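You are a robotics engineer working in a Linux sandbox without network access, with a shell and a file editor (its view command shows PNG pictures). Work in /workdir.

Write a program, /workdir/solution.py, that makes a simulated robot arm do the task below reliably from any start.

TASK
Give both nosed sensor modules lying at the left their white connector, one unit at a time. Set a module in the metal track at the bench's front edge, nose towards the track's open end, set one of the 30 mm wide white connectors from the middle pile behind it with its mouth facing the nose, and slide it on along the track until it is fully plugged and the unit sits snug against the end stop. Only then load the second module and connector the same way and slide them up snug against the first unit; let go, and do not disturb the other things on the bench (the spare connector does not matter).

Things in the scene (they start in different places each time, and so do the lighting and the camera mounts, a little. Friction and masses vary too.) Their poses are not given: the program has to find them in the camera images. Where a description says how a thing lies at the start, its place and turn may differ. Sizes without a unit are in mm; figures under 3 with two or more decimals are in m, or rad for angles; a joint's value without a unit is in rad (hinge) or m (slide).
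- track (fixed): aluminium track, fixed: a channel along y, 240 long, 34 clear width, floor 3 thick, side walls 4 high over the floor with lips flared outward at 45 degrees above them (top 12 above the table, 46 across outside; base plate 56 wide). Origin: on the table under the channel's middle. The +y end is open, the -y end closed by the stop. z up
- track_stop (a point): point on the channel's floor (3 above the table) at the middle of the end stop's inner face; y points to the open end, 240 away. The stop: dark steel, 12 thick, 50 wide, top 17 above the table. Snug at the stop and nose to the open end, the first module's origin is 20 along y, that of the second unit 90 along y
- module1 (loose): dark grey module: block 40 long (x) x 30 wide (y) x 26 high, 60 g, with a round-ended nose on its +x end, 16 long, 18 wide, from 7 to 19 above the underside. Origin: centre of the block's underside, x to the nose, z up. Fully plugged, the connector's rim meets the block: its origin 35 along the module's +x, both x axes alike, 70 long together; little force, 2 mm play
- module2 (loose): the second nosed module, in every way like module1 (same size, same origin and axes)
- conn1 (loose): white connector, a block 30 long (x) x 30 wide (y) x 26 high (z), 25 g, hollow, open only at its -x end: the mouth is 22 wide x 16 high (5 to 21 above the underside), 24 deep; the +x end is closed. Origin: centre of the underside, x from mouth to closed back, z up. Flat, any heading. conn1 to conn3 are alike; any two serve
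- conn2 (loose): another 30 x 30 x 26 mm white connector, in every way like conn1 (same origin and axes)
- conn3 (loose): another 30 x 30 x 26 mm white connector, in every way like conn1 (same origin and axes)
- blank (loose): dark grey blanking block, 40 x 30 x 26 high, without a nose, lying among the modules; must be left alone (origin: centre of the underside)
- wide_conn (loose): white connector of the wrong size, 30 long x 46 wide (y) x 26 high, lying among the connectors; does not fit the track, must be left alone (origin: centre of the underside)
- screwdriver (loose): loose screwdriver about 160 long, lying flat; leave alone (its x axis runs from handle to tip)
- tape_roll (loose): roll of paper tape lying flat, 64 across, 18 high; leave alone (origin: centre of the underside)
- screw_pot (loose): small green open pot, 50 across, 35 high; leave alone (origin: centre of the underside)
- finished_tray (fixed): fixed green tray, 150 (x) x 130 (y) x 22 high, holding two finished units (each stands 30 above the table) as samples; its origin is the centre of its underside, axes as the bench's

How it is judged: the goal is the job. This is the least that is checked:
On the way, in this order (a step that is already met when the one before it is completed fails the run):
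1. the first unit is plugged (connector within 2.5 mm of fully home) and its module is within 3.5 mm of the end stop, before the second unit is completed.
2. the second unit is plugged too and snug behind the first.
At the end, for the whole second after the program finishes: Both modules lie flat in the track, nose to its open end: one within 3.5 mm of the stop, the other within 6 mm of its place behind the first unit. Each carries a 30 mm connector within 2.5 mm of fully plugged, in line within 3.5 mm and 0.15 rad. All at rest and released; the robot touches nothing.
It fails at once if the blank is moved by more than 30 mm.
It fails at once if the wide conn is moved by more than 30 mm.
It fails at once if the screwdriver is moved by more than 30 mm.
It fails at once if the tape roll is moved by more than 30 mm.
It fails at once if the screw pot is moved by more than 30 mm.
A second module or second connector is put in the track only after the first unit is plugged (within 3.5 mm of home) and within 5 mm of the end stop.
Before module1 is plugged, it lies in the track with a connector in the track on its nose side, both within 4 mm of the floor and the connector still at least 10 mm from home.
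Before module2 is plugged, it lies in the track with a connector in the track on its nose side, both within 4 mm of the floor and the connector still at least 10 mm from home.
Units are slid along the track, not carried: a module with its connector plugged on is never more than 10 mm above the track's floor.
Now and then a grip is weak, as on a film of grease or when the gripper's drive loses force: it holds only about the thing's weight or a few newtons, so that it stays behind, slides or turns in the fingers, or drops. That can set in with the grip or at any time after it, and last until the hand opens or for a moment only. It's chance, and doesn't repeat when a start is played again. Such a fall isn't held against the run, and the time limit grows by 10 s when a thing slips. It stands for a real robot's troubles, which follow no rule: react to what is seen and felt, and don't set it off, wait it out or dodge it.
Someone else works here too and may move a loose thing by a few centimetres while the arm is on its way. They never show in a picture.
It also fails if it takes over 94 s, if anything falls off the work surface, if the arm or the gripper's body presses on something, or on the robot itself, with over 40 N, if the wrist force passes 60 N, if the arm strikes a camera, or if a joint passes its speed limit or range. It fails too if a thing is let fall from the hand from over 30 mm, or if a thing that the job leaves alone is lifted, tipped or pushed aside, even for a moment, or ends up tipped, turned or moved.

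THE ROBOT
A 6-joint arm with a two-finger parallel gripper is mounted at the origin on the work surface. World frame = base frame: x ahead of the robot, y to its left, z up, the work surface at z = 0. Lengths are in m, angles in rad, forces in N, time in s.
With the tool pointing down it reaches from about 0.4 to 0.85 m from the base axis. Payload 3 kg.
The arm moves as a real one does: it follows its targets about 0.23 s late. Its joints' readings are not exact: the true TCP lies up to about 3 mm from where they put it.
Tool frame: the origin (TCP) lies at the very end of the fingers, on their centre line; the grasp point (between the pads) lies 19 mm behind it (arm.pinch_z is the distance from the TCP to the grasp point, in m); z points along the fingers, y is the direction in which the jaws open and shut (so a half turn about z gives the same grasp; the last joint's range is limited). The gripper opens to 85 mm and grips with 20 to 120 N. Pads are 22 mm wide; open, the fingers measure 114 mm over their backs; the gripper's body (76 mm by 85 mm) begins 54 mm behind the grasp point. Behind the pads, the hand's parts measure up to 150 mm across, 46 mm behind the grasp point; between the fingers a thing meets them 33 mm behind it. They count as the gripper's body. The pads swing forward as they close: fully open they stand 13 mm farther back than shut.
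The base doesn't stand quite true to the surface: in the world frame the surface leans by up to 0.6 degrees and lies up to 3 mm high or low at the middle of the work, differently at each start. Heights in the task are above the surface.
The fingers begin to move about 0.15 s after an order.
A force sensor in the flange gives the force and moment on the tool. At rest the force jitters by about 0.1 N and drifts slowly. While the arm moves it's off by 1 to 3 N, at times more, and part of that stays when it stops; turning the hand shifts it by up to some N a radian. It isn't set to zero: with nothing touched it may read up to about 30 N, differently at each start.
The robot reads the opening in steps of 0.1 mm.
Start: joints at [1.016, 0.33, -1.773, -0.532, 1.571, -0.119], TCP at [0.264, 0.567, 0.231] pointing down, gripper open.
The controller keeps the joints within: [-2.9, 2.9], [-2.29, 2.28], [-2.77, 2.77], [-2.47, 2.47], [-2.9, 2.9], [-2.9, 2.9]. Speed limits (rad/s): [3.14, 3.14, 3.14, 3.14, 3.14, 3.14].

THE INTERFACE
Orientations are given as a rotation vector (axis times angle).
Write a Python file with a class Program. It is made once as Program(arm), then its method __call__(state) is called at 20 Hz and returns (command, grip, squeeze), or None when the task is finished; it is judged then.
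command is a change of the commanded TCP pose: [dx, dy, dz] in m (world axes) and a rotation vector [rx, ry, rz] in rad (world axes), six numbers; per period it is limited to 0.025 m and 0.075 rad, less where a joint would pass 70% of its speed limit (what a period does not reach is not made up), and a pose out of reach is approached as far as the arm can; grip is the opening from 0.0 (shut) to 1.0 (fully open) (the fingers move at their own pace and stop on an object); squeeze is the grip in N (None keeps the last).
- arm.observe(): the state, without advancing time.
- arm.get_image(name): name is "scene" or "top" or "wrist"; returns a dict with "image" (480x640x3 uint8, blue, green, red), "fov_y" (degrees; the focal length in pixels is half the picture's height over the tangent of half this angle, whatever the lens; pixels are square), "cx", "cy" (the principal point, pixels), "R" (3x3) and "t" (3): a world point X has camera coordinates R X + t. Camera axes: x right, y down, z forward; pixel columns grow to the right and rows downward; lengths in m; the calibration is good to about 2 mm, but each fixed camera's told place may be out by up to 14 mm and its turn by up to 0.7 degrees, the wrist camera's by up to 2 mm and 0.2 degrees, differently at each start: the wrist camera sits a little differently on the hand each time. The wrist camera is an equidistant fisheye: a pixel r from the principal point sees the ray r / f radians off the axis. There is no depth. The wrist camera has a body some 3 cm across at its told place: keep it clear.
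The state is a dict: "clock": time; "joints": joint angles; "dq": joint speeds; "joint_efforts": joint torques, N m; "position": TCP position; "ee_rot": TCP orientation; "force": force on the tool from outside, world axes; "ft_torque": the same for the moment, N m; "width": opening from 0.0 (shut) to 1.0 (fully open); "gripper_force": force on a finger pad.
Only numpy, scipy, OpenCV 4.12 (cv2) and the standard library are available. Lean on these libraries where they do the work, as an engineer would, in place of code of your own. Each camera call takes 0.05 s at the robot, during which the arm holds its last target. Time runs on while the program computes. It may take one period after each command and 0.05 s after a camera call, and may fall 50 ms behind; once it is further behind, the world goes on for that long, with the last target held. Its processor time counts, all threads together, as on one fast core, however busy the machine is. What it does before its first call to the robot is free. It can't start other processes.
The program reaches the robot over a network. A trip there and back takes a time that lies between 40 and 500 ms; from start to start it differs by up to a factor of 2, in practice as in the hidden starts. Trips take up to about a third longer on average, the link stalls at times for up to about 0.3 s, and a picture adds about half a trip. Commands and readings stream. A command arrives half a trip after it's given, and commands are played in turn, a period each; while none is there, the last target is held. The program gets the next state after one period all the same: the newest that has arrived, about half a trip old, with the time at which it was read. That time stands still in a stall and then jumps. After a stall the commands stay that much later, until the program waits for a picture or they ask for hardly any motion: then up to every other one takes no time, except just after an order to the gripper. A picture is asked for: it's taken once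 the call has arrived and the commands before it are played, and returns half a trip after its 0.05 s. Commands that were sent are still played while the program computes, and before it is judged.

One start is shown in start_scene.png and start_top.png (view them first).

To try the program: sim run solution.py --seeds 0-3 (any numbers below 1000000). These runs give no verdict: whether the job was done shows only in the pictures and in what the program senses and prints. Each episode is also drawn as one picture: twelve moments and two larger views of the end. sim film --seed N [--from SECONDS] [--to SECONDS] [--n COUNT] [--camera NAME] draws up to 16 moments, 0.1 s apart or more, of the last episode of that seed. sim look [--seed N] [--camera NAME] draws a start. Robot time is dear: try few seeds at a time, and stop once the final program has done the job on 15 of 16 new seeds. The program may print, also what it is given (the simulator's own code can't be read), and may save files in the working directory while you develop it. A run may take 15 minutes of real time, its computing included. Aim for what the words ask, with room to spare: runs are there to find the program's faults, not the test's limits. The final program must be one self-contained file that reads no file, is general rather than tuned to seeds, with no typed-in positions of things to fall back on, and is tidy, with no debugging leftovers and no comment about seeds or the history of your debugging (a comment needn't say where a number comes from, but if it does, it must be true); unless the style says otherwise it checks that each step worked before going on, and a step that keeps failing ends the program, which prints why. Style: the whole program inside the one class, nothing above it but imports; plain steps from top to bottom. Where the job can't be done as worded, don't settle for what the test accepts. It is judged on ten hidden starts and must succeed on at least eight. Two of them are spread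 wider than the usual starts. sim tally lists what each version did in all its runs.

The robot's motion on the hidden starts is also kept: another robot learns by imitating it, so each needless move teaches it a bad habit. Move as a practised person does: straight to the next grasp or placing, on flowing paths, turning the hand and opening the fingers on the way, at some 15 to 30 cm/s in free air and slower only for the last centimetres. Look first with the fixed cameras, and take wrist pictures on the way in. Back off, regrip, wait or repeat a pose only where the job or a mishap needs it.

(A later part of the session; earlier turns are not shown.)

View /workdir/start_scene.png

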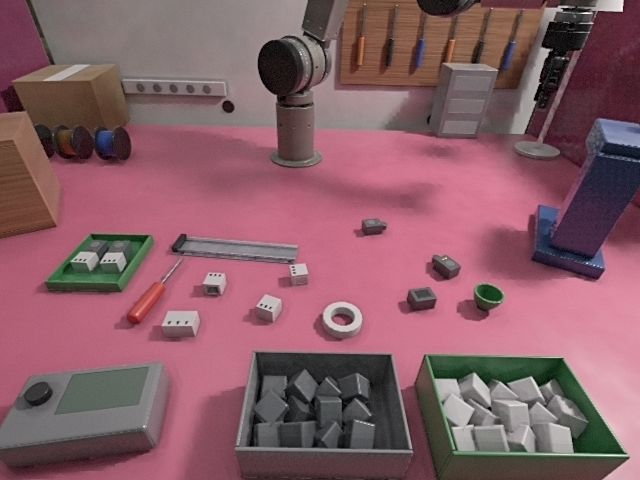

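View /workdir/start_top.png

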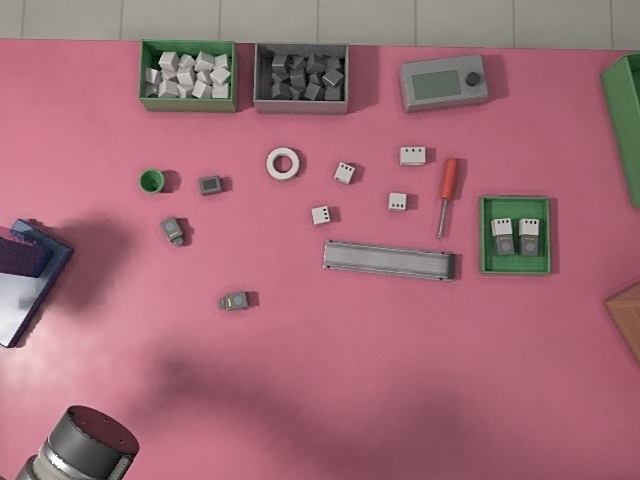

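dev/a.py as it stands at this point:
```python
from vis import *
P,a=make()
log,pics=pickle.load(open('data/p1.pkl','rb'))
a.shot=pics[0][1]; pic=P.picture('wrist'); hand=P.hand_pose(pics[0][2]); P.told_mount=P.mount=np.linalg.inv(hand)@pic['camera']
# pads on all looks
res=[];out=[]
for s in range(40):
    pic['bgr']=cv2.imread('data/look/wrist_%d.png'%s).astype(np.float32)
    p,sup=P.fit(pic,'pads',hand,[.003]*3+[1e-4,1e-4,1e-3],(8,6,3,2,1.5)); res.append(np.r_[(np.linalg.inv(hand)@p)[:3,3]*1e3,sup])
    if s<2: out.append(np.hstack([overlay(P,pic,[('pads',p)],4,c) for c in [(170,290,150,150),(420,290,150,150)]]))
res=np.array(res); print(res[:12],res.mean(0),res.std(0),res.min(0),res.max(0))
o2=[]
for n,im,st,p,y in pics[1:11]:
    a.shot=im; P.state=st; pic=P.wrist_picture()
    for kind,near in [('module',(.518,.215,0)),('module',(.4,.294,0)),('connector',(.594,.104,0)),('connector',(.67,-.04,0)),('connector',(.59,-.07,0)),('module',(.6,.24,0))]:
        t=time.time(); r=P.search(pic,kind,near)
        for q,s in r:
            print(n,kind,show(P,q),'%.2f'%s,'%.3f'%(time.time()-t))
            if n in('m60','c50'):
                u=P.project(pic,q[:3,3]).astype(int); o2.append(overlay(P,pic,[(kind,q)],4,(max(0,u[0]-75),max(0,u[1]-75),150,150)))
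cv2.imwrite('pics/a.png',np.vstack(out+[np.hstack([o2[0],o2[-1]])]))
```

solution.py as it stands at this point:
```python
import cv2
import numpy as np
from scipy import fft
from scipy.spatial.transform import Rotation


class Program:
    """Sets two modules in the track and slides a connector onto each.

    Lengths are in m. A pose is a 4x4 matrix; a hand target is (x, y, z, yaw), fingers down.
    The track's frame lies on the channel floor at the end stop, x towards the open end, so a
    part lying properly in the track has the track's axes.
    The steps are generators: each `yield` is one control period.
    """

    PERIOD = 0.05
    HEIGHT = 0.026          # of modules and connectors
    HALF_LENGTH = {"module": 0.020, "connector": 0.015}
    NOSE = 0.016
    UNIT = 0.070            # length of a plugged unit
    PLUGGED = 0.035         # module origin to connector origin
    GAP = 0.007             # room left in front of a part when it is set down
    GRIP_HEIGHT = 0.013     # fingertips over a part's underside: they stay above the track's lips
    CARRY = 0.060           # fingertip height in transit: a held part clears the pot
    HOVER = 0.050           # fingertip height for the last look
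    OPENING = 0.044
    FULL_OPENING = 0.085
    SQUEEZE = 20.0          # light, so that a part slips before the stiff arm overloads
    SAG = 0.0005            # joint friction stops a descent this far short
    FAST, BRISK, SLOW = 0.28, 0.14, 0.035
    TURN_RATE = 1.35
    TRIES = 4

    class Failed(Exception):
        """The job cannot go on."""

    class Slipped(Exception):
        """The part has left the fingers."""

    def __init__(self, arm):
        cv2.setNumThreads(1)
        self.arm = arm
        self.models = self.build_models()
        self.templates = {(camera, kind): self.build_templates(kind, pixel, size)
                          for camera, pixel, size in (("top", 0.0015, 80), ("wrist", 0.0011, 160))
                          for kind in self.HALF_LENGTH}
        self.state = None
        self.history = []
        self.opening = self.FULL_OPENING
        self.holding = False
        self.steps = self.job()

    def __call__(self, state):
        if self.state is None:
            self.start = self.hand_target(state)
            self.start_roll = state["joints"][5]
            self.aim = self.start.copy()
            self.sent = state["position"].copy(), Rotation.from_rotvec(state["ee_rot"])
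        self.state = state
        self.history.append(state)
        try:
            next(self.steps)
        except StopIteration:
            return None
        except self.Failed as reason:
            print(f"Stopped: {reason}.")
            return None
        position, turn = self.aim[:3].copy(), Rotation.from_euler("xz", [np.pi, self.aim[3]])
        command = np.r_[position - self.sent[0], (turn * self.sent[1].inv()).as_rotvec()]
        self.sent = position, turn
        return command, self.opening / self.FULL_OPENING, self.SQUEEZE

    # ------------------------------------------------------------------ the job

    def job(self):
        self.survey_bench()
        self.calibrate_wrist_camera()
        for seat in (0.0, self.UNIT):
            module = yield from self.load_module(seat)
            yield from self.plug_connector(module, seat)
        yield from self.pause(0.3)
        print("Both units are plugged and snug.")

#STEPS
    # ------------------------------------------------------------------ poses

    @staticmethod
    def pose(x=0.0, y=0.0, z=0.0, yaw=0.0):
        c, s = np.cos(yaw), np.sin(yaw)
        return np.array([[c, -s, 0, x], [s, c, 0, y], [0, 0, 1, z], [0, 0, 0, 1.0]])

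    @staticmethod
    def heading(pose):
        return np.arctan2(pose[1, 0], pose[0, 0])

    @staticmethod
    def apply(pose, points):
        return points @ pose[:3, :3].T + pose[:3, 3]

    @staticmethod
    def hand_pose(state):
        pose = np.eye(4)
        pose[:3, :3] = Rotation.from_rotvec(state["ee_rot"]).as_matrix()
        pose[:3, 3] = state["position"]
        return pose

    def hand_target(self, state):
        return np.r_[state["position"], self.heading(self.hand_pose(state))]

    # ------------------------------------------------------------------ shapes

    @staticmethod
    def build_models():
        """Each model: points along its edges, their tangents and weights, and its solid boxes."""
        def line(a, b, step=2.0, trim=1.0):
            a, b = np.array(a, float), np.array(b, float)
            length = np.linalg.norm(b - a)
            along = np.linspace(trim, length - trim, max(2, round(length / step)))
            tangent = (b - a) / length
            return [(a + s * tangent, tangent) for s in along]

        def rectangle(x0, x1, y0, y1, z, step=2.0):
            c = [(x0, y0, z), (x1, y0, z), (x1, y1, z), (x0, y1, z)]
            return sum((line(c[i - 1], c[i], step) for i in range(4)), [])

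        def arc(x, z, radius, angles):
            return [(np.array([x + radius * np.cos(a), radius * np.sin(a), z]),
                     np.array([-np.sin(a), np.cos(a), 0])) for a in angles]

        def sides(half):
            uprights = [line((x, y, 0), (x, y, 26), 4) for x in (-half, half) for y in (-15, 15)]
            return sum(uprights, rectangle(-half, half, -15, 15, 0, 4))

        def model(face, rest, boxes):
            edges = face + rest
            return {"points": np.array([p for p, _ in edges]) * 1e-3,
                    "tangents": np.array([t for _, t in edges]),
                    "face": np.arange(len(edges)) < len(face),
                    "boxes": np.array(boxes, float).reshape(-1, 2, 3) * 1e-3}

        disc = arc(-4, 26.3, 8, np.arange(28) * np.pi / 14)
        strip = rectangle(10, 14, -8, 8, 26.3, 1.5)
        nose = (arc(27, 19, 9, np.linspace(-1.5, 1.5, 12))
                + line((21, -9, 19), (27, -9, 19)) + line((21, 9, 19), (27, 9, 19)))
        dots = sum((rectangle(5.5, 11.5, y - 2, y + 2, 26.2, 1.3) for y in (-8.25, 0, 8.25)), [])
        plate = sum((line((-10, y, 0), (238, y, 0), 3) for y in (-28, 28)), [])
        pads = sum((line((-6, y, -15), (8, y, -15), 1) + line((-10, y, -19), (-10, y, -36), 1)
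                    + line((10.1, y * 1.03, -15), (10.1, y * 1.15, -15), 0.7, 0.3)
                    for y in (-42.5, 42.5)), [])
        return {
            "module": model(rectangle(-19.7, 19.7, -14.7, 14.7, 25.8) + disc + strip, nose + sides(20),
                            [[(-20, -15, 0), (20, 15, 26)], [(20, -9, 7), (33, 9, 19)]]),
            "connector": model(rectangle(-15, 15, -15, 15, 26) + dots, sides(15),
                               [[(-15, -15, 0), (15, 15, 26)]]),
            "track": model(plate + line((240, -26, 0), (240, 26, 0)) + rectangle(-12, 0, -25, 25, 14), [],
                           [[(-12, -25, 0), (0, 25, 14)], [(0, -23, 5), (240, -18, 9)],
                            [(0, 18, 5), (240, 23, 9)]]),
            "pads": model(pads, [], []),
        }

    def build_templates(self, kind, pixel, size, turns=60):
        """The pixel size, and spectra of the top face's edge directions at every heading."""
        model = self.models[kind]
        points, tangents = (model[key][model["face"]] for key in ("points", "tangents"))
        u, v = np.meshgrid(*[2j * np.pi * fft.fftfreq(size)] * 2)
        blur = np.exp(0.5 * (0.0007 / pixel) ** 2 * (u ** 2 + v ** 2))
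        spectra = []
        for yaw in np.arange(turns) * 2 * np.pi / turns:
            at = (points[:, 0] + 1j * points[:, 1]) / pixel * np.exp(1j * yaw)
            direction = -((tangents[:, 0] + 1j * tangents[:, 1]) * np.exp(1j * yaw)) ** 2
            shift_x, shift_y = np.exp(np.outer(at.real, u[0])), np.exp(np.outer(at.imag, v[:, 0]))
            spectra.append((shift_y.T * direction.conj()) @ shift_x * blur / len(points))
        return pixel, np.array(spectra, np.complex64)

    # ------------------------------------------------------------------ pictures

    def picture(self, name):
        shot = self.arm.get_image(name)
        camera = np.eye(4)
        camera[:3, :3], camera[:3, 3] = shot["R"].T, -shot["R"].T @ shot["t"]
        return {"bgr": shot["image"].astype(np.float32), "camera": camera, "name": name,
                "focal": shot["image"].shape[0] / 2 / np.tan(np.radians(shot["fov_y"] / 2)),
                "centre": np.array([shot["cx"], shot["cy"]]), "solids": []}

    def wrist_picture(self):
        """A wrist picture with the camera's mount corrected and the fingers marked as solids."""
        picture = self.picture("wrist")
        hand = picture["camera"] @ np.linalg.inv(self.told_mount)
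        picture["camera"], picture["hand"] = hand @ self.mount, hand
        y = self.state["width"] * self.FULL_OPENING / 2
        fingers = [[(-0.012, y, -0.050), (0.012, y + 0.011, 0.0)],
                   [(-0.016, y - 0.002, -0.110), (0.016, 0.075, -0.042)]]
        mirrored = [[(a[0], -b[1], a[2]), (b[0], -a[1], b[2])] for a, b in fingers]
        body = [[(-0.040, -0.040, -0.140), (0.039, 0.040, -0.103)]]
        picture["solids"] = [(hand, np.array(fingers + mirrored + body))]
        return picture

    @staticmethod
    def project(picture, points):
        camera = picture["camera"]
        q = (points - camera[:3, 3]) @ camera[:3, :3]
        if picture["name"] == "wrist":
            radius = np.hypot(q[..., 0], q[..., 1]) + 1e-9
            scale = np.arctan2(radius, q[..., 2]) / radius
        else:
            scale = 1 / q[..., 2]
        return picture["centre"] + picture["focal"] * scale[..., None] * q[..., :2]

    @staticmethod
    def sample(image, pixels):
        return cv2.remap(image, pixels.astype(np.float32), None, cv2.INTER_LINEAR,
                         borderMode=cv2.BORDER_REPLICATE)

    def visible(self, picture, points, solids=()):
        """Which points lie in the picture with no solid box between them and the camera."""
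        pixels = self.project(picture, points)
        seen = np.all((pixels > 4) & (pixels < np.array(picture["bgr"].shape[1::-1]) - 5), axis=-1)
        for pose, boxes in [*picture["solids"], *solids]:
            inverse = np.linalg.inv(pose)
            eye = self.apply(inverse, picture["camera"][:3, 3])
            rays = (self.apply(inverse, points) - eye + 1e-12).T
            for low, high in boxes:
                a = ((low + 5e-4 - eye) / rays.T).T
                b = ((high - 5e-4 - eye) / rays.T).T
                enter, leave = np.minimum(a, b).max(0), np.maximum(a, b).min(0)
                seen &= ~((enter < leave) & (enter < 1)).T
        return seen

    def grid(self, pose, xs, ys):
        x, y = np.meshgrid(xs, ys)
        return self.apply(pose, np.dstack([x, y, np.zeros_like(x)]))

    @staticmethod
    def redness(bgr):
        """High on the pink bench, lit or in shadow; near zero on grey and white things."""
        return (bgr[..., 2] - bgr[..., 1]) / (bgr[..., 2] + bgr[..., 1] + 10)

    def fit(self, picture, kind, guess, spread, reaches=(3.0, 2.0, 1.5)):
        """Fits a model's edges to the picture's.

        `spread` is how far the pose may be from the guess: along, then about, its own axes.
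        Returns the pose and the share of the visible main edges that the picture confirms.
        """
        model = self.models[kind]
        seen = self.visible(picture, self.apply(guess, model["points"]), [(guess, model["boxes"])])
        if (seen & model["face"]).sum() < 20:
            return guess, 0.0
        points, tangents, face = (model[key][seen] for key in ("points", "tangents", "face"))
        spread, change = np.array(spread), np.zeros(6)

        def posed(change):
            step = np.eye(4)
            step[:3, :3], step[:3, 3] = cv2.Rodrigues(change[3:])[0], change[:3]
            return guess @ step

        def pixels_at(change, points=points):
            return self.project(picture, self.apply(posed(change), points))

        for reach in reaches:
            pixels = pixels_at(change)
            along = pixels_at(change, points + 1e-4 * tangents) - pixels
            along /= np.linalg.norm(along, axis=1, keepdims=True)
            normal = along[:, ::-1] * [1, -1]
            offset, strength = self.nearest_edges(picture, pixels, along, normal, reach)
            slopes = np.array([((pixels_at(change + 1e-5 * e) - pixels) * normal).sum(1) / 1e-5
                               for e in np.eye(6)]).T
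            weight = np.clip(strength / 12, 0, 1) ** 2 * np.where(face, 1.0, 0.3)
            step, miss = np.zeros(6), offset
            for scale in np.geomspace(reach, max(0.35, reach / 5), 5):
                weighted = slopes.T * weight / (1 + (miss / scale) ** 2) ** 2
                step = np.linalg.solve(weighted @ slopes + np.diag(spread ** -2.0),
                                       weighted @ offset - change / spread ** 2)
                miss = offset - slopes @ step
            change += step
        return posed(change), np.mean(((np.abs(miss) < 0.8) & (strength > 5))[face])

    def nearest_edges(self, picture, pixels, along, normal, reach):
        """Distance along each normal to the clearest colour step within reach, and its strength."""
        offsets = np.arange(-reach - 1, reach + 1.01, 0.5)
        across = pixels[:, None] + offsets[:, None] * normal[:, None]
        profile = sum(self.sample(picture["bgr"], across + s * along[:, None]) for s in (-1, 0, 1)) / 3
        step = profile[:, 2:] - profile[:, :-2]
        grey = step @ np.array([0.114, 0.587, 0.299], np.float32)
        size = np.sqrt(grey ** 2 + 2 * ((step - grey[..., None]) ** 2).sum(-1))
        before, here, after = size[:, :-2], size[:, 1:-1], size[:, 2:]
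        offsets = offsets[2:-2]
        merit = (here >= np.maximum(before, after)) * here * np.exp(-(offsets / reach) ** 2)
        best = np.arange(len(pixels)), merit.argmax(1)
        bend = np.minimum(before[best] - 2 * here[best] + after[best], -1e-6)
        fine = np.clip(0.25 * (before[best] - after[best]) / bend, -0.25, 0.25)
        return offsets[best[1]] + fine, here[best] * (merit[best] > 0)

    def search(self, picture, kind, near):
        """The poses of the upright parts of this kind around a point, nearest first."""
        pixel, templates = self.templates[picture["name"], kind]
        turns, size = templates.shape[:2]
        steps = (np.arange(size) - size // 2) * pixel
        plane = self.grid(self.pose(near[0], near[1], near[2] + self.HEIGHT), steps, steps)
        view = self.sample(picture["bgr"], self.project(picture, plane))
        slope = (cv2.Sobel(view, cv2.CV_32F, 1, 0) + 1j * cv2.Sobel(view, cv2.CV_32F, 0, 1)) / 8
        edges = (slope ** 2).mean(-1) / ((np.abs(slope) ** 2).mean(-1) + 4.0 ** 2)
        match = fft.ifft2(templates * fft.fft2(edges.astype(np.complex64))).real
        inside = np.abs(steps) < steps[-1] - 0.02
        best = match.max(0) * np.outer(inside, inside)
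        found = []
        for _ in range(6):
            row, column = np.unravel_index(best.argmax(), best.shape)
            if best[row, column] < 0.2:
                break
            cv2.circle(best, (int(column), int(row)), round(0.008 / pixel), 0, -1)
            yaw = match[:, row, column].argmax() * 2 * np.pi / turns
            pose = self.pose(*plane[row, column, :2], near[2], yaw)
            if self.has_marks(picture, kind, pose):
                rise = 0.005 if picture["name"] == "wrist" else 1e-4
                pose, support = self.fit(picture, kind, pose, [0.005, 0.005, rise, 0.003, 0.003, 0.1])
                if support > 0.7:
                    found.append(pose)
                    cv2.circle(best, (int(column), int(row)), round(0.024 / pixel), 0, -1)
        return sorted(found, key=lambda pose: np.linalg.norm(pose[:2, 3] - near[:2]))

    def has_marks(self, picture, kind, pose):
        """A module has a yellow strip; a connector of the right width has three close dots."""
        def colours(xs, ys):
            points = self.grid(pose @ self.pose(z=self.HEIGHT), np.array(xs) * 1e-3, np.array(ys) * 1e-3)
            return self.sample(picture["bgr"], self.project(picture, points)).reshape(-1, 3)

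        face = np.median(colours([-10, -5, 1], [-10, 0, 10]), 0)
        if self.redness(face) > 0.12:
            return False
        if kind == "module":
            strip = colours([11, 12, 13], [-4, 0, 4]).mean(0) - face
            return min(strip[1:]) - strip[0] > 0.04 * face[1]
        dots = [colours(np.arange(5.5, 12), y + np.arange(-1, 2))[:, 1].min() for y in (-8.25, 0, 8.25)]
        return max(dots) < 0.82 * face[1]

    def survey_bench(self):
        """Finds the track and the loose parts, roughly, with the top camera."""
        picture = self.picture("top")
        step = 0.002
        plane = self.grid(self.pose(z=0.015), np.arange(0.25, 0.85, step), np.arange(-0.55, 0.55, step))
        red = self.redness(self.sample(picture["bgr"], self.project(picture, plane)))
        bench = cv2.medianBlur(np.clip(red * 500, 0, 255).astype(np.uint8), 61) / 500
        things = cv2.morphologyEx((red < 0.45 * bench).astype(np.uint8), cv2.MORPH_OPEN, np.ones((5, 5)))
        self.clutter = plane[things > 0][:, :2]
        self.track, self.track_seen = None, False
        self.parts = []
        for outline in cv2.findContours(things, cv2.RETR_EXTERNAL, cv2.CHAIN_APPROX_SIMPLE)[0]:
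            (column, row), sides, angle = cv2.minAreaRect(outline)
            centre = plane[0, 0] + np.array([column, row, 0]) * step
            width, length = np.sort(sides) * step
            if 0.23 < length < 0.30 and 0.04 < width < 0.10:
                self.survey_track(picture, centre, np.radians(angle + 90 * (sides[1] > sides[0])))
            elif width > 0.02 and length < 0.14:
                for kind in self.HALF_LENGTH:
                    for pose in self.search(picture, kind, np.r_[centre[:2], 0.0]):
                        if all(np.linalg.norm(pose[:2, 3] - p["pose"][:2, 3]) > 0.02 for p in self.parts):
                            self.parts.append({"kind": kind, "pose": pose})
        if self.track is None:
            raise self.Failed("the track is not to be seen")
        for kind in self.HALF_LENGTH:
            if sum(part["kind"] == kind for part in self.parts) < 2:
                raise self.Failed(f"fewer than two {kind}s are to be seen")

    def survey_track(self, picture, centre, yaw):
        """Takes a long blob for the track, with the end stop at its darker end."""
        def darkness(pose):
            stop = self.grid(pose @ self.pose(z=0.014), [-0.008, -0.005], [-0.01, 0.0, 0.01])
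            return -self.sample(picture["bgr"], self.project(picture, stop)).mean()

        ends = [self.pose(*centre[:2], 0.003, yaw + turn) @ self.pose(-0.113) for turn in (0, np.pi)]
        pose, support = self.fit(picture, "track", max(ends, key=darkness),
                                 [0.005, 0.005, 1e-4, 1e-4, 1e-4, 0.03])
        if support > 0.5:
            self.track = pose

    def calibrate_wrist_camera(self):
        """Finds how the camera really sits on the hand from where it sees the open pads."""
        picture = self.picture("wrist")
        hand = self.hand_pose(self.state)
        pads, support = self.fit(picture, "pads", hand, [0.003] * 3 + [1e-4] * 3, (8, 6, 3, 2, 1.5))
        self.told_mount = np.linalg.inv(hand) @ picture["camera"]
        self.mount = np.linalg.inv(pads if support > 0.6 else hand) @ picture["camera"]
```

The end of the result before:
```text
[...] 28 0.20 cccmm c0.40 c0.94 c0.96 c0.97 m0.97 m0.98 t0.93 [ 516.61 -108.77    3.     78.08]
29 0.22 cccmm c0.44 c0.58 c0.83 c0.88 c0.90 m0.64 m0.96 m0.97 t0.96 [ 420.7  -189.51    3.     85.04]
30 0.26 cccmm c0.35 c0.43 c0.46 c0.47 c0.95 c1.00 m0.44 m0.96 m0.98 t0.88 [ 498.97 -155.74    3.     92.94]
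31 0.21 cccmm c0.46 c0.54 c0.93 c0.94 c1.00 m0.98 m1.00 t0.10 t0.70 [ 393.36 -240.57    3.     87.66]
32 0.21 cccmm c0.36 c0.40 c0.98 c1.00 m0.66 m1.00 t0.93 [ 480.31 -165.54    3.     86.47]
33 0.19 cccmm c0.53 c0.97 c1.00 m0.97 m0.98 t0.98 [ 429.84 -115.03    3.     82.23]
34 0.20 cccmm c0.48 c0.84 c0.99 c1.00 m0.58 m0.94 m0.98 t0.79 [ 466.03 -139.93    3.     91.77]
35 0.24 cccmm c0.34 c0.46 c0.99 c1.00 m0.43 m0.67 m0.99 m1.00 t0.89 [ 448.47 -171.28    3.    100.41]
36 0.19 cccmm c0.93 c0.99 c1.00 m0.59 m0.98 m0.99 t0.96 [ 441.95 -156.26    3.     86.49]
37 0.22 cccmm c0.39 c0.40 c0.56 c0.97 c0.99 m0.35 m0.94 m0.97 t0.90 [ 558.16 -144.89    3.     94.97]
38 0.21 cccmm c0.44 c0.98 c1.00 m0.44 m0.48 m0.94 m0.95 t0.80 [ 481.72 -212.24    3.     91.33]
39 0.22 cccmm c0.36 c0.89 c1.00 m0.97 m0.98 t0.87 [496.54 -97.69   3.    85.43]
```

```bash
cd /workdir; python3 -c "
import pickle,cv2,numpy as np
o=pickle.load(open('data/topout.pkl','rb')); I=[o[i] for i in (22,37,31,19,25,29,35,23)]
cv2.imwrite('pics/a.png',np.vstack([np.hstack(I[i:i+2]) for i in (0,2,4,6)]))"
```

View /workdir/pics/a.png

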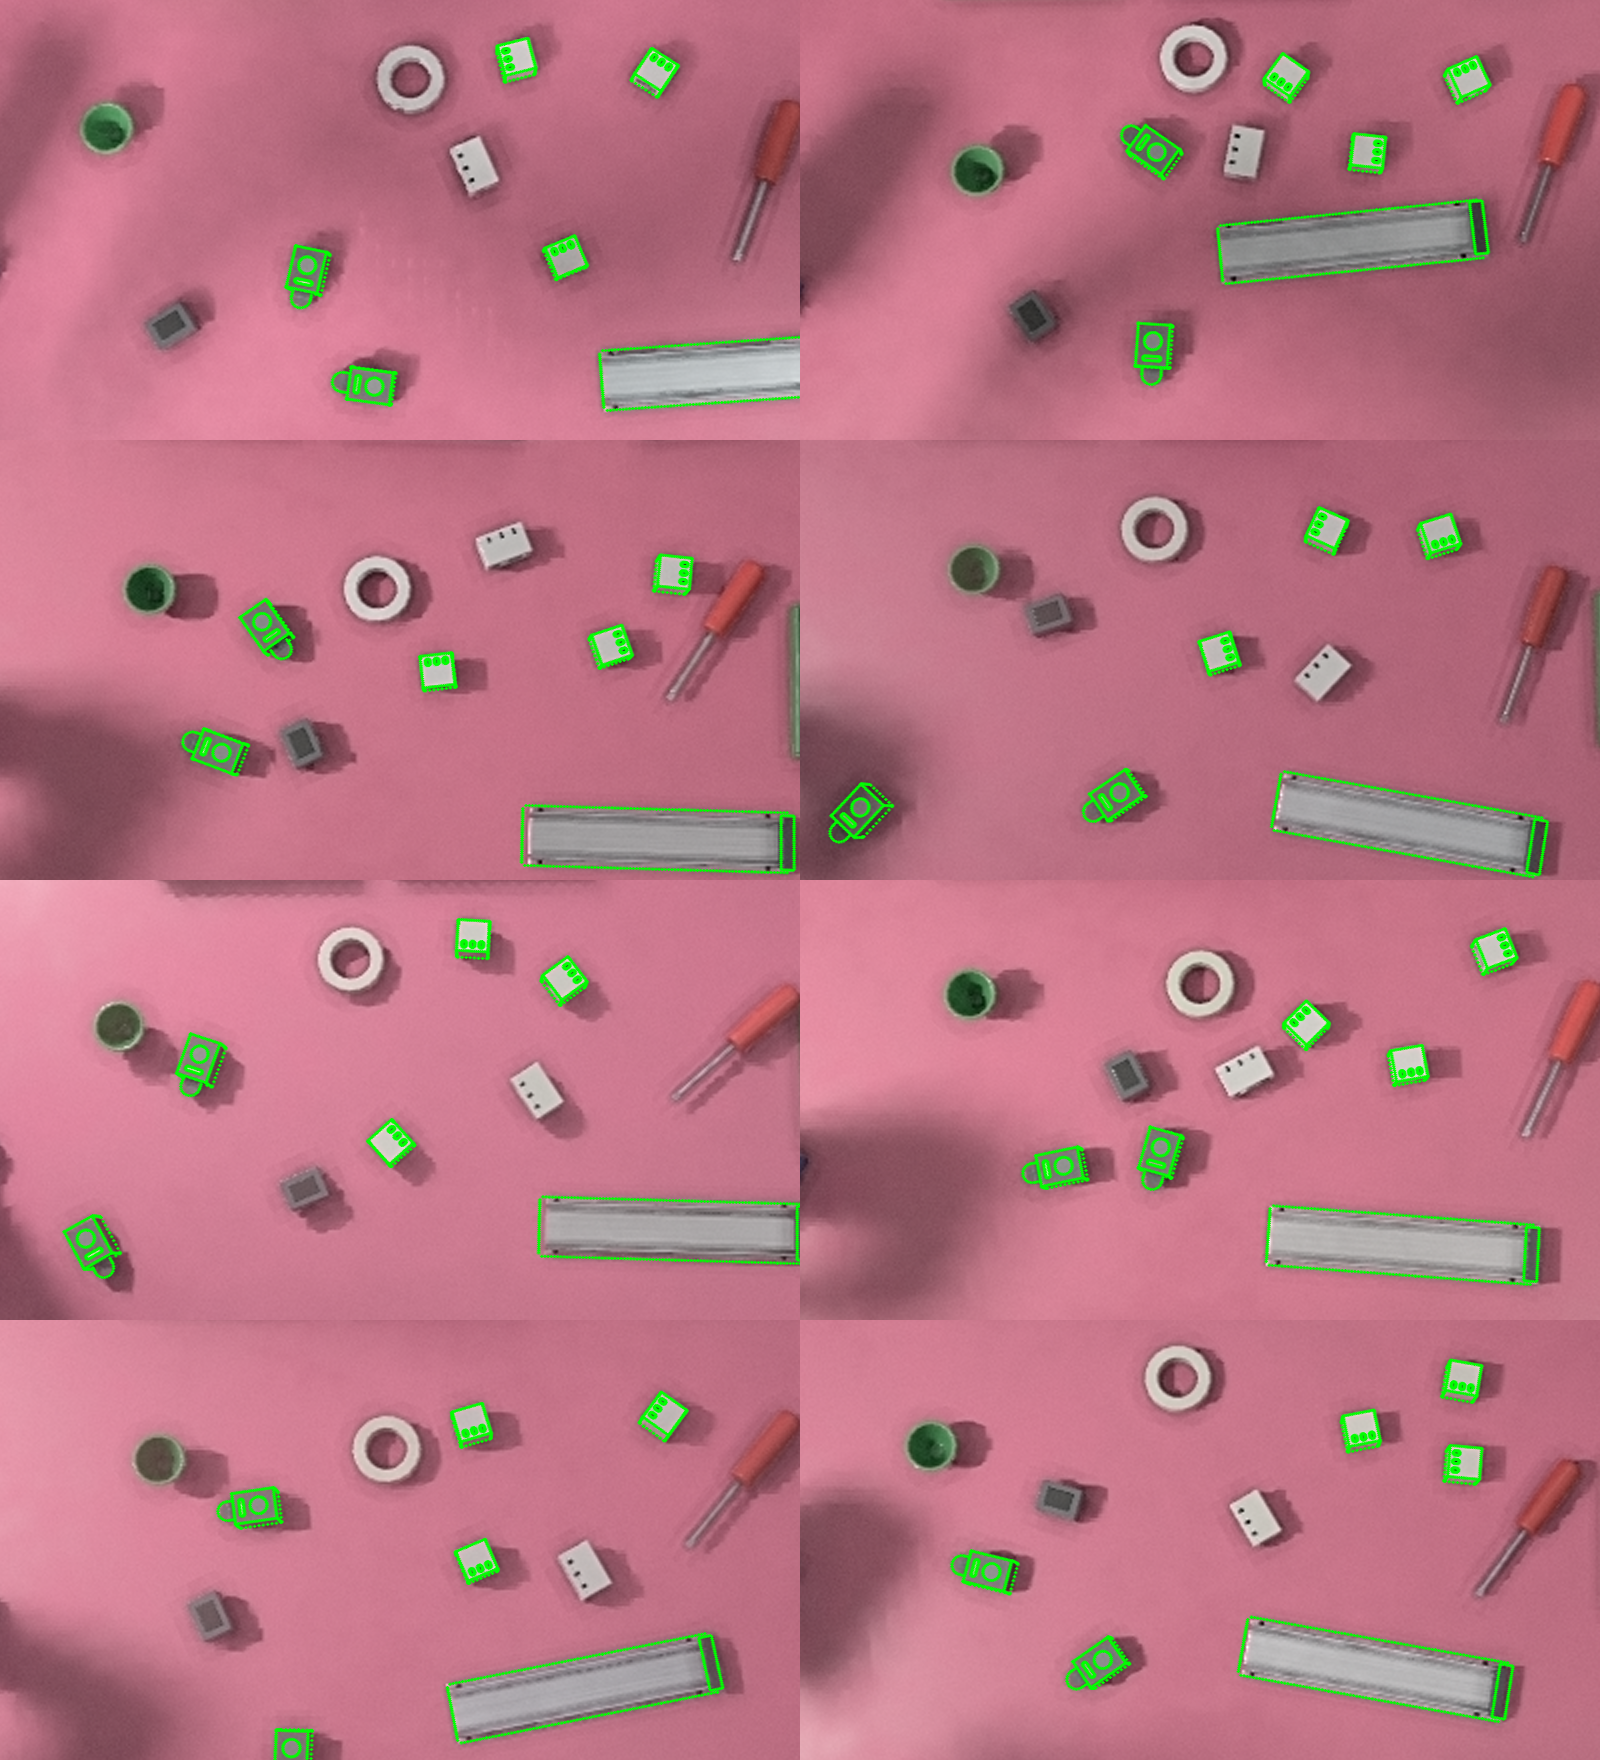

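```bash
cd /workdir; python3 - <<'E'
s=open('solution.py').read()
steps='''    def load_module(self, seat):
        """Sets a module in the track, a little short of its seat."""
        module = self.choose("module")
        for _ in range(self.TRIES):
            yield from self.find(module)
            if self.lies_in_track(module, seat + 0.017, seat + 0.050):
                return module
            try:
                yield from self.grip(module)
                yield from self.set_in_track(module, seat + self.GAP + self.HALF_LENGTH["module"])
            except self.Slipped:
                self.note_slip(module)
                continue
            picture = yield from self.let_go()
            if self.sight(picture, module) and self.lies_in_track(module, seat + 0.017, seat + 0.050):
                return module
            print("The module does not lie properly in the track; taking it again.")
        raise self.Failed("a module could not be set in the track")

    def plug_connector(self, module, seat):
        """Sets a connector behind the module and slides it on until the unit is snug."""
        connector = self.choose("connector")
        home = seat + self.HALF_LENGTH["module"] + self.PLUGGED
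        for _ in range(self.TRIES):
            yield from self.find(connector)
            plugged_at = self.in_track(module)[0, 3] + self.PLUGGED
            lined_up = self.lies_in_track(connector, plugged_at - 0.004, 0.225)
            try:
                yield from self.grip(connector)
                if not lined_up:
                    lined_up = yield from self.set_in_track(connector, plugged_at + self.NOSE + self.GAP)
                if lined_up:
                    yield from self.slide_home(connector, home)
            except self.Slipped:
                self.note_slip(connector)
                continue
            picture = yield from self.let_go()
            if self.unit_is_snug(picture, module, connector, seat):
                return
            print("The unit is not plugged and snug yet; taking the connector again.")
        raise self.Failed("a connector could not be plugged")

    # ------------------------------------------------------------------ steps

    def choose(self, kind):
        """The loose part that is quickest to fetch, among those with room for the fingers."""
        def cost(part):
            x, y = np.abs(self.apply(np.linalg.inv(part["pose"]), self.clutter)[:, :2]).T
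            crowded = np.any((x < 0.016) & (y > 0.028) & (y < 0.044))
            return self.plan_grip(part)[1] + 10 * crowded

        part = min((p for p in self.parts if p["kind"] == kind and not p["taken"]), key=cost)
        part["taken"] = True
        return part

    def plan_grip(self, part):
        """The hand's yaw for a part, so that fetching and setting it down take the least time."""
        at, there = part["pose"][:3, 3], self.apply(self.track, np.array([0.07, 0, 0]))
        turn = (self.heading(self.track) - self.heading(part["pose"]) + np.pi) % (2 * np.pi) - np.pi
        plans = []
        for yaw in self.heading(part["pose"]) + np.pi * np.arange(-2, 3):
            for end in yaw + turn + 2 * np.pi * np.arange(-1, 2):
                if self.wrist_allows(at, yaw) and self.wrist_allows(there, end):
                    turns = np.abs([yaw - self.aim[3], end - yaw]) / self.TURN_RATE
                    moves = np.linalg.norm([at - self.aim[:3], there - at], axis=1) / self.FAST
                    plans.append((yaw, np.maximum(turns, moves).sum() + 0.5 * turns.sum()))
        return min(plans, key=lambda plan: plan[1])

    def wrist_allows(self, position, yaw):
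        swing = np.arctan2(position[1], position[0]) - np.arctan2(self.start[1], self.start[0])
        return abs(self.start_roll + swing - (yaw - self.start[3])) < 2.7

    def above(self, part, height):
        return np.r_[part["pose"][:3, 3] + [0, 0, height], self.plan_grip(part)[0]]

    def find(self, part):
        """Brings the open hand over a part, and ends on a fresh look at it from there."""
        self.opening = self.OPENING
        if not self.track_seen and not part["seen"]:
            yield from self.look_from_afar(part)
        for _ in range(self.TRIES):
            yield from self.travel(self.above(part, self.HOVER))
            if not self.sight(self.wrist_picture(), part):
                yield from self.look_from_afar(part)
                continue
            shift = self.above(part, self.HOVER) - self.aim
            if np.linalg.norm(shift[:2]) < 0.010 and abs(shift[3]) < 0.2:
                return
        raise self.Failed(f"the hand could not be brought over the {part['kind']}")

    def look_from_afar(self, part):
        """Looks for a part whose place is only roughly known."""
        target = self.above(part, 0.120)
        target[:2] -= 0.025 * np.array([np.cos(target[3]), np.sin(target[3])])
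        yield from self.travel(target)
        picture = self.wrist_picture()
        around = [(x, y) for x in (0, -0.11, 0.11) for y in (0, -0.11, 0.11)]
        if not any(self.sight(picture, part, offset) for offset in sorted(around, key=np.linalg.norm)):
            raise self.Failed(f"the {part['kind']} is not to be seen lying upright")

    def grip(self, part):
        """Comes down around the part and closes on its 30 mm width."""
        target = self.above(part, self.GRIP_HEIGHT - self.SAG)
        top = np.r_[target[:2], part["pose"][2, 3] + self.HEIGHT + 0.008, target[3]]
        yield from self.glide((top, self.BRISK), (target, 0.07))
        yield from self.pause(0.1)
        self.opening = 0.0
        for _ in range(40):
            yield
            if self.width() < 0.033 and (self.state["gripper_force"] > 10 or self.fingers_still()):
                break
        part["held"] = np.linalg.inv(self.hand_pose(self.state)) @ part["pose"]
        part["held"][1, 3] = 0.0
        self.holding = True
        if not 0.027 < self.width() < 0.033:
            raise self.Slipped

    def set_in_track(self, part, along):
        """Carries the held part to the track and lowers it. Says whether it hangs level."""
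        lift = np.r_[self.aim[:2], max(part["pose"][2, 3], self.track[2, 3]) + self.CARRY, self.aim[3]]
        legs = [(lift, self.BRISK)]
        if not self.track_seen:
            yield from self.glide(*legs, (self.track_viewpoint(part, lift), self.FAST))
            self.sight_track(self.wrist_picture(part))
            legs = []
        over = self.hand_for(part, along, self.CARRY - self.GRIP_HEIGHT - 0.006)
        yield from self.glide(*legs, (over, self.FAST))

        picture = self.wrist_picture(part)
        self.sight_held(picture, part)
        self.refit_track(picture)
        slope = abs(part["held"][2, 0])
        clearance = 0.0008 + slope * self.HALF_LENGTH[part["kind"]] - self.SAG
        yield from self.glide((self.hand_for(part, along, 0.012), 0.09),
                              (self.hand_for(part, along, clearance), self.SLOW))
        part["pose"] = self.track @ self.pose(along)
        return slope < 0.05

    def track_viewpoint(self, part, lift):
        """A point on the way to the track from which the camera sees one of its ends."""
        target = self.hand_for(part, 0.0, 0.0)
        camera_leads = np.cos(target[3] - self.heading(self.track)) < 0
        target = self.hand_for(part, 0.090 if camera_leads else 0.150, self.CARRY - self.GRIP_HEIGHT)
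        return target

    def hand_for(self, part, along, clearance):
        """The hand target that holds the part in line with the track, this far over its floor."""
        place = self.apply(self.track, np.array([along, 0, clearance]))
        yaw = self.heading(self.track) + np.pi * (part["held"][0, 0] < 0)
        yaw = min((y for y in yaw + 2 * np.pi * np.arange(-2, 2) if self.wrist_allows(place, y)),
                  key=lambda y: abs(y - self.aim[3]), default=None)
        offset = Rotation.from_euler("xz", [np.pi, yaw]).apply(part["held"][:3, 3])
        return np.r_[place - offset, yaw]

    def slide_home(self, connector, home):
        """Slides the held connector along the track, creeping at the end until the stop is felt."""
        forward = -self.track[:3, 0]
        free = np.mean([state["force"] for state in self.history[-4:]], 0)

        def resistance():
            return (free - self.state["force"]) @ forward

        near = self.hand_for(connector, home + 0.002, 0.0008 - self.SAG)
        yield from self.glide((near, self.SLOW), until=lambda: resistance() > 15)
        for _ in range(25):
            if resistance() > 8:
                break
            self.aim[:3] += 0.0002 * forward
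            yield
        self.aim[:3] -= forward * ((self.aim[:3] - self.state["position"]) @ forward)
        connector["pose"] = self.track @ self.pose(home)

    def let_go(self):
        """Opens the fingers, rises clear and returns a picture of the result."""
        self.holding, self.opening = False, self.OPENING
        yield from self.pause(0.2)
        yield from self.glide((np.r_[self.aim[:2], self.track[2, 3] + self.HOVER, self.aim[3]], self.BRISK))
        return self.wrist_picture()

    def note_slip(self, part):
        """Takes the part to lie under where the hand last had it."""
        print(f"The {part['kind']} slipped out of the fingers; fetching it again.")
        self.holding = False
        last = next(s for s in reversed(self.history) if s["width"] * self.FULL_OPENING > 0.028)
        pose = self.hand_pose(last) @ part["held"]
        part["pose"] = self.pose(*pose[:2, 3], part["pose"][2, 3], self.heading(pose))

    # ------------------------------------------------------------------ checks

    def in_track(self, part):
        return np.linalg.inv(self.track) @ part["pose"]

    def lies_in_track(self, part, nearest, farthest):
        pose = self.in_track(part)
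        x, y, z = pose[:3, 3]
        return nearest < x < farthest and abs(y) < 0.004 and abs(z) < 0.004 and abs(self.heading(pose)) < 0.2

    def unit_is_snug(self, picture, module, connector, seat):
        if not (self.sight(picture, connector) and self.sight(picture, module)):
            return False
        front = self.in_track(module)[0, 3]
        gap = self.in_track(connector)[0, 3] - front - self.PLUGGED
        short = front - self.HALF_LENGTH["module"] - seat
        return gap < 0.0015 and short < 0.002 and self.lies_in_track(connector, seat, seat + self.UNIT)

    def width(self):
        return self.state["width"] * self.FULL_OPENING

    def fingers_still(self):
        return abs(self.history[-1]["width"] - self.history[-4]["width"]) * self.FULL_OPENING < 2e-4

    # ------------------------------------------------------------------ motion

    def pause(self, seconds):
        for _ in range(round(seconds / self.PERIOD)):
            yield

    def travel(self, target):
        """Moves the empty hand, rising first if it is down among the parts."""
        safe = self.track[2, 3] + self.HOVER - 0.005
        legs = [(np.r_[self.aim[:2], safe, self.aim[3]], self.BRISK)] if self.aim[2] < safe - 0.005 else []
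        yield from self.glide(*legs, (target, self.FAST))

    def glide(self, *legs, until=lambda: False):
        """Follows straight legs, each a (target, speed), with the corners and ends eased."""
        corners, times = [self.aim], [0.0]
        for target, speed in legs:
            change = target - corners[-1]
            times.append(times[-1] + max(np.linalg.norm(change[:3]) / speed, abs(change[3]) / self.TURN_RATE))
            corners.append(target)
        window = np.hanning(9)[1:-1]
        clock = np.arange(2 - len(window), np.ceil(times[-1] / self.PERIOD) + len(window)) * self.PERIOD
        path = np.transpose([np.convolve(np.interp(clock, times, axis), window / window.sum(), "valid")
                             for axis in np.transpose(corners)])
        for point in path:
            if self.holding and self.width() < 0.025:
                raise self.Slipped
            if until():
                return
            self.aim = point
            yield

'''
s=s.replace("#STEPS\n",steps)
s=s.replace('''    def wrist_picture(self):''','''    def wrist_picture(self, held=None):''')
s=s.replace('''        picture["solids"] = [(hand, np.array(fingers + mirrored + body))]
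''','''        picture["solids"] = [(hand, np.array(fingers + mirrored + body))]
        picture["held"] = held
''')
s=s.replace('self.parts.append({"kind": kind, "pose": pose})','self.parts.append({"kind": kind, "pose": pose, "seen": False, "taken": False})')
s=s.replace("self.clutter = plane[things > 0][:, :2]","self.clutter = plane[things > 0]")
s=s.replace("if support > 0.7:\n                    found","if support > 0.72:\n                    found")
s+='''
    def sight(self, picture, part, offset=(0, 0)):
        """Updates a part's pose from a wrist picture. Says whether the part was there."""
        others = [p["pose"][:2, 3] for p in self.parts if p is not part and p["kind"] == part["kind"]]
        for pose in self.search(picture, part["kind"], part["pose"][:3, 3] + [*offset, 0]):
            if all(np.linalg.norm(pose[:2, 3] - other) > 0.025 for other in others):
                part["pose"], part["seen"] = pose, True
                return True
        return False

    def sight_held(self, picture, part):
        """Measures how the part sits in the fingers, as it may have slid or turned."""
        spread = [0.003, 0.0005, 0.003, 0.003, 0.03, 0.005]
        pose, support = self.fit(picture, part["kind"], picture["hand"] @ part["held"], spread)
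        if support > 0.7:
            part["held"] = np.linalg.inv(picture["hand"]) @ pose

    def track_picture(self, picture):
        """The picture with the held part and the parts already set down marked as solids."""
        held = picture["held"]
        poses = [(picture["hand"] @ p["held"] if p is held else p["pose"], p) for p in self.parts if p["taken"]]
        grown = [(pose, self.models[p["kind"]]["boxes"] + [[-0.002], [0.002]]) for pose, p in poses]
        return {**picture, "solids": picture["solids"] + grown}

    def sight_track(self, picture):
        """Finds the track from the wrist, and corrects the top camera's view of the bench by it."""
        step, reach = 0.0015, 26
        xs, ys = np.arange(-0.066, 0.291, step), np.arange(-0.078, 0.079, step)
        plane = self.grid(self.track, xs, ys)
        seen = self.visible(self.track_picture(picture), plane.reshape(-1, 3)).reshape(plane.shape[:2])
        red = self.redness(self.sample(picture["bgr"], self.project(picture, plane)))
        metal = np.clip(1 - 2 * red / np.percentile(red[seen], 60), -1, 1) * seen
        outline = np.outer(np.abs(ys) < 0.028, (xs > -0.014) & (xs < 0.240)) * 2.0 - 1
        match = cv2.matchTemplate(metal.astype(np.float32),
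                                  outline[reach:-reach, reach:-reach].astype(np.float32), cv2.TM_CCORR)
        rough, shift = self.track, (np.array(cv2.minMaxLoc(match)[3]) - reach) * step
        self.track = rough @ self.pose(*shift)
        if not self.refit_track(picture, [0.004, 0.004, 0.004, 0.003, 0.004, 0.02], (4, 3, 2, 1.5)):
            raise self.Failed("the track is not where the top camera saw it")
        correction = self.pose(*self.track[:3, 3], self.heading(self.track)) @ np.linalg.inv(rough)
        self.clutter = self.apply(correction, self.clutter)
        for part in self.parts:
            if not part["seen"]:
                part["pose"] = correction @ part["pose"]
        self.track_seen = True

    def refit_track(self, picture, spread=(0.001, 0.001, 0.001, 0.001, 0.002, 0.005), reaches=(2.5, 1.5)):
        pose, support = self.fit(self.track_picture(picture), "track", self.track, spread, reaches)
        if support > 0.5:
            self.track = pose
        return support > 0.5
'''
open('solution.py','w').write(s)
E
cat > dev/mk.py <<'E'
# builds dev/run.py: the solution plus logging
import sys
s=open('/workdir/solution.py').read().replace('class Program:','class Base:')
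extra=open('/workdir/dev/'+sys.argv[1]).read() if len(sys.argv)>1 else ''
s+='''
import pickle, os, time
np.set_printoptions(precision=2,suppress=True,linewidth=200)
class Program(Base):
    def __init__(s,arm):
        super().__init__(arm); s.tag=None; s.k=0
    def put(s,*x):
        s.f.write(pickle.dumps(x)); s.f.flush()
    def __call__(s,st):
        if s.tag is None:
            s.tag='%08d'%(abs(st['force'][0])*1e7%1e8); s.f=open('/workdir/data/r_%s.pkl'%s.tag,'wb'); print('TAG',s.tag)
        r=super().__call__(st); s.put('st',st,s.aim.copy(),s.opening); return r
    def say(s,*a): print('%.2f'%s.state['clock'],*a)
    def sh(s,p): return np.r_[p[:3,3]*1e3,np.degrees(s.heading(p))]
    def picture(s,name):
        p=super().picture(name); s.k+=1; s.put('pic',s.k,{**p,'bgr':p['bgr'].astype(np.uint8)},s.state,getattr(s,'told_mount',None),getattr(s,'mount',None),getattr(s,'track',None),getattr(s,'parts',None)); return p
    def fit(s,pic,kind,guess,*a):
        r=super().fit(pic,kind,guess,*a); s.put('fit',s.k,kind,guess,a,r,pic['solids'])
        if pic['name']=='wrist' and kind=='track': s.say('#%d track'%s.k,s.sh(r[0]),'%.2f'%r[1])
        if kind=='pads': s.say('pads',(np.linalg.inv(guess)@r[0])[:3,3]*1e3,'%.2f'%r[1])
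        s.sup=r[1]; return r
    def sight(s,pic,part,*a):
        o=part['pose']; r=super().sight(pic,part,*a); s.say('#%d'%s.k,part['kind'],r,s.sh(part['pose']),'moved %.1f'%(1e3*np.linalg.norm((o-part['pose'])[:2,3])),'trk',s.sh(s.in_track(part))); return r
    def sight_held(s,pic,part):
        o=part['held']; r=super().sight_held(pic,part); s.say('#%d held'%s.k,o[:3,3]*1e3,'->',part['held'][:3,3]*1e3,'slope %.3f sup %.2f'%(part['held'][2,0],s.sup),'lead' if part['held'][0,0]<0 else 'trail'); return r
    def let_go(s,*a):
        s.put('ev','letgo'); return (yield from super().let_go(*a))
    def slide_home(s,*a):
        s.put('ev','slide'); return (yield from super().slide_home(*a))
    def grip(s,*a):
        s.put('ev','grip'); return (yield from super().grip(*a))
'''+extra
open('/workdir/dev/run.py','w').write(s)
E
python3 dev/mk.py; sim run dev/run.py --seeds 1
```

```text
seed 1: ran (57.4 s, 0.63 s of it while the program computed)
  peaks (forces smoothed over 0.04 s; joint_speed as a share of its limit): {'wrist_N': 14.93, 'joint_speed': 0.47}
  printed:
    TAG 09654315
    0.00 pads [-0.39 -1.54 -0.33] 0.95
    2.30 #3 module True [519.63 213.99  -0.78 105.03] moved 22.8 trk [283.76 -87.32  -3.78   4.85]
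    3.07 #4 module True [519.79 214.03  -1.08 104.86] moved 0.2 trk [283.77 -87.49  -4.09   4.68]
    5.64 #5 track [ 493.1  -102.15    3.4   100.05] 0.89
    6.63 #6 held [-0.15  0.   13.07] -> [ 0.6   0.16 12.43] slope 0.003 sup 0.72 trail
    6.63 #6 track [ 493.1  -102.15    3.43  100.17] 1.00
    8.57 #7 module True [488.41 -74.83   4.3  100.4 ] moved 0.8 trk [27.72 -0.21  0.88  0.23]
    9.76 #8 connector True [596.18 104.74   0.46  60.48] moved 2.0 trk [ 185.43 -138.01   -2.95  -39.7 ]
    12.41 #9 held [-0.43  0.   13.46] -> [-0.41 -0.04 14.15] slope 0.012 sup 0.74 trail
    12.41 #9 track [ 493.31 -102.31    3.64  100.16] 0.97
    16.28 #10 connector True [483.65 -46.97   4.05 100.64] moved 1.2 trk [56.18 -0.25  0.4   0.48]
    16.28 #10 module True [489.3  -80.33   5.86 100.8 ] moved 5.6 trk [22.34  0.07  2.21  0.63]
    The unit is not plugged and snug yet; taking the connector again.
    16.90 #11 connector True [483.55 -46.88   4.51 100.75] moved 0.1 trk [56.29 -0.17  0.86  0.58]
    20.43 #12 connector True [483.76 -46.88   4.3  100.75] moved 1.3 trk [56.25 -0.38  0.64  0.58]
    20.43 #12 module True [489.49 -80.51   5.55 100.77] moved 0.3 trk [22.14 -0.08  1.91  0.6 ]
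    The unit is not plugged and snug yet; taking the connector again.
    21.03 #13 connector True [483.64 -46.7    4.79 100.62] moved 0.2 trk [56.44 -0.29  1.14  0.46]
    24.77 #14 connector True [484.36 -46.69   4.61 100.41] moved 1.7 trk [56.33 -1.    0.96  0.25]
    24.77 #14 module True [490.23 -81.17   4.32 100.18] moved 1.0 trk [21.35 -0.69  0.67  0.01]
    26.58 #15 module True [399.27 295.83  -2.89 152.59] moved 2.4 trk [408.49  22.3   -6.59  52.43]
    29.84 #16 held [ 0.09  0.   13.57] -> [ 0.09  0.   13.57] slope 0.001 sup 0.68 trail
    29.84 #16 track [ 493.27 -102.27    3.52  100.18] 0.96
    31.85 #17 module False [476.13  -6.79   3.53 100.18] moved 0.0 trk [97.  0.  0. -0.]
    The module does not lie properly in the track; taking it again.
    32.33 #18 module False [476.13  -6.79   3.53 100.18] moved 0.0 trk [97.  0.  0. -0.]
    33.05 #19 module True [474.62  -6.59   2.27 100.1 ] moved 1.5 trk [97.47  1.45 -1.26 -0.08]
    33.77 #20 module True [474.96  -6.7    1.72  99.82] moved 0.4 trk [97.29  1.13 -1.81 -0.36]
    35.47 #21 connector True [674.84 -37.71   0.13   5.6 ] moved 2.3 trk [  31.45 -190.12   -3.39  -94.58]
    38.69 #22 held [-0.38  0.   13.47] -> [-0.76 -0.06 14.29] slope 0.019 sup 0.78 trail
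    38.69 #22 track [ 493.29 -102.16    3.56  100.12] 0.98
    42.83 #23 connector True [471.57  22.24   3.81 100.52] moved 1.4 trk [126.28  -0.48   0.22   0.4 ]
    42.83 #23 module True [475.88 -10.46   7.36 100.29] moved 3.9 trk [93.34  1.02  3.78  0.17]
    The unit is not plugged and snug yet; taking the connector again.
    43.51 #24 connector True [471.48  22.24   4.11 100.57] moved 0.1 trk [126.3   -0.4    0.53   0.45]
    47.25 #25 connector True [471.58  21.92   3.67 101.28] moved 1.1 trk [125.97  -0.44   0.09   1.16]
    47.25 #25 module True [476.17 -10.86   6.89 100.97] moved 0.5 trk [92.9   0.81  3.31  0.85]
    The unit is not plugged and snug yet; taking the connector again.
    47.88 #26 connector True [471.52  21.88   3.89 101.25] moved 0.1 trk [125.94  -0.37   0.3    1.13]
    51.51 #27 connector True [472.24  22.61   3.87 100.62] moved 1.9 trk [126.53  -1.21   0.29   0.5 ]
    51.51 #27 module True [475.95 -10.03   7.77 100.57] moved 0.9 trk [93.75  0.88  4.19  0.45]
    The unit is not plugged and snug yet; taking the connector again.
    52.12 #28 connector True [472.18  22.57   4.08 100.7 ] moved 0.1 trk [126.51  -1.14   0.49   0.58]
    55.88 #29 connector True [472.87  22.56   3.88 100.77] moved 2.3 trk [126.38  -1.82   0.29   0.65]
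    55.88 #29 module True [476.22 -10.04   7.75 101.04] moved 0.3 trk [93.69  0.61  4.17  0.92]
    The unit is not plugged and snug yet; taking the connector again.
    Stopped: a connector could not be plugged.
seed 1 drawn, picture: /workdir/pics/film_5_1.png
1 run
```

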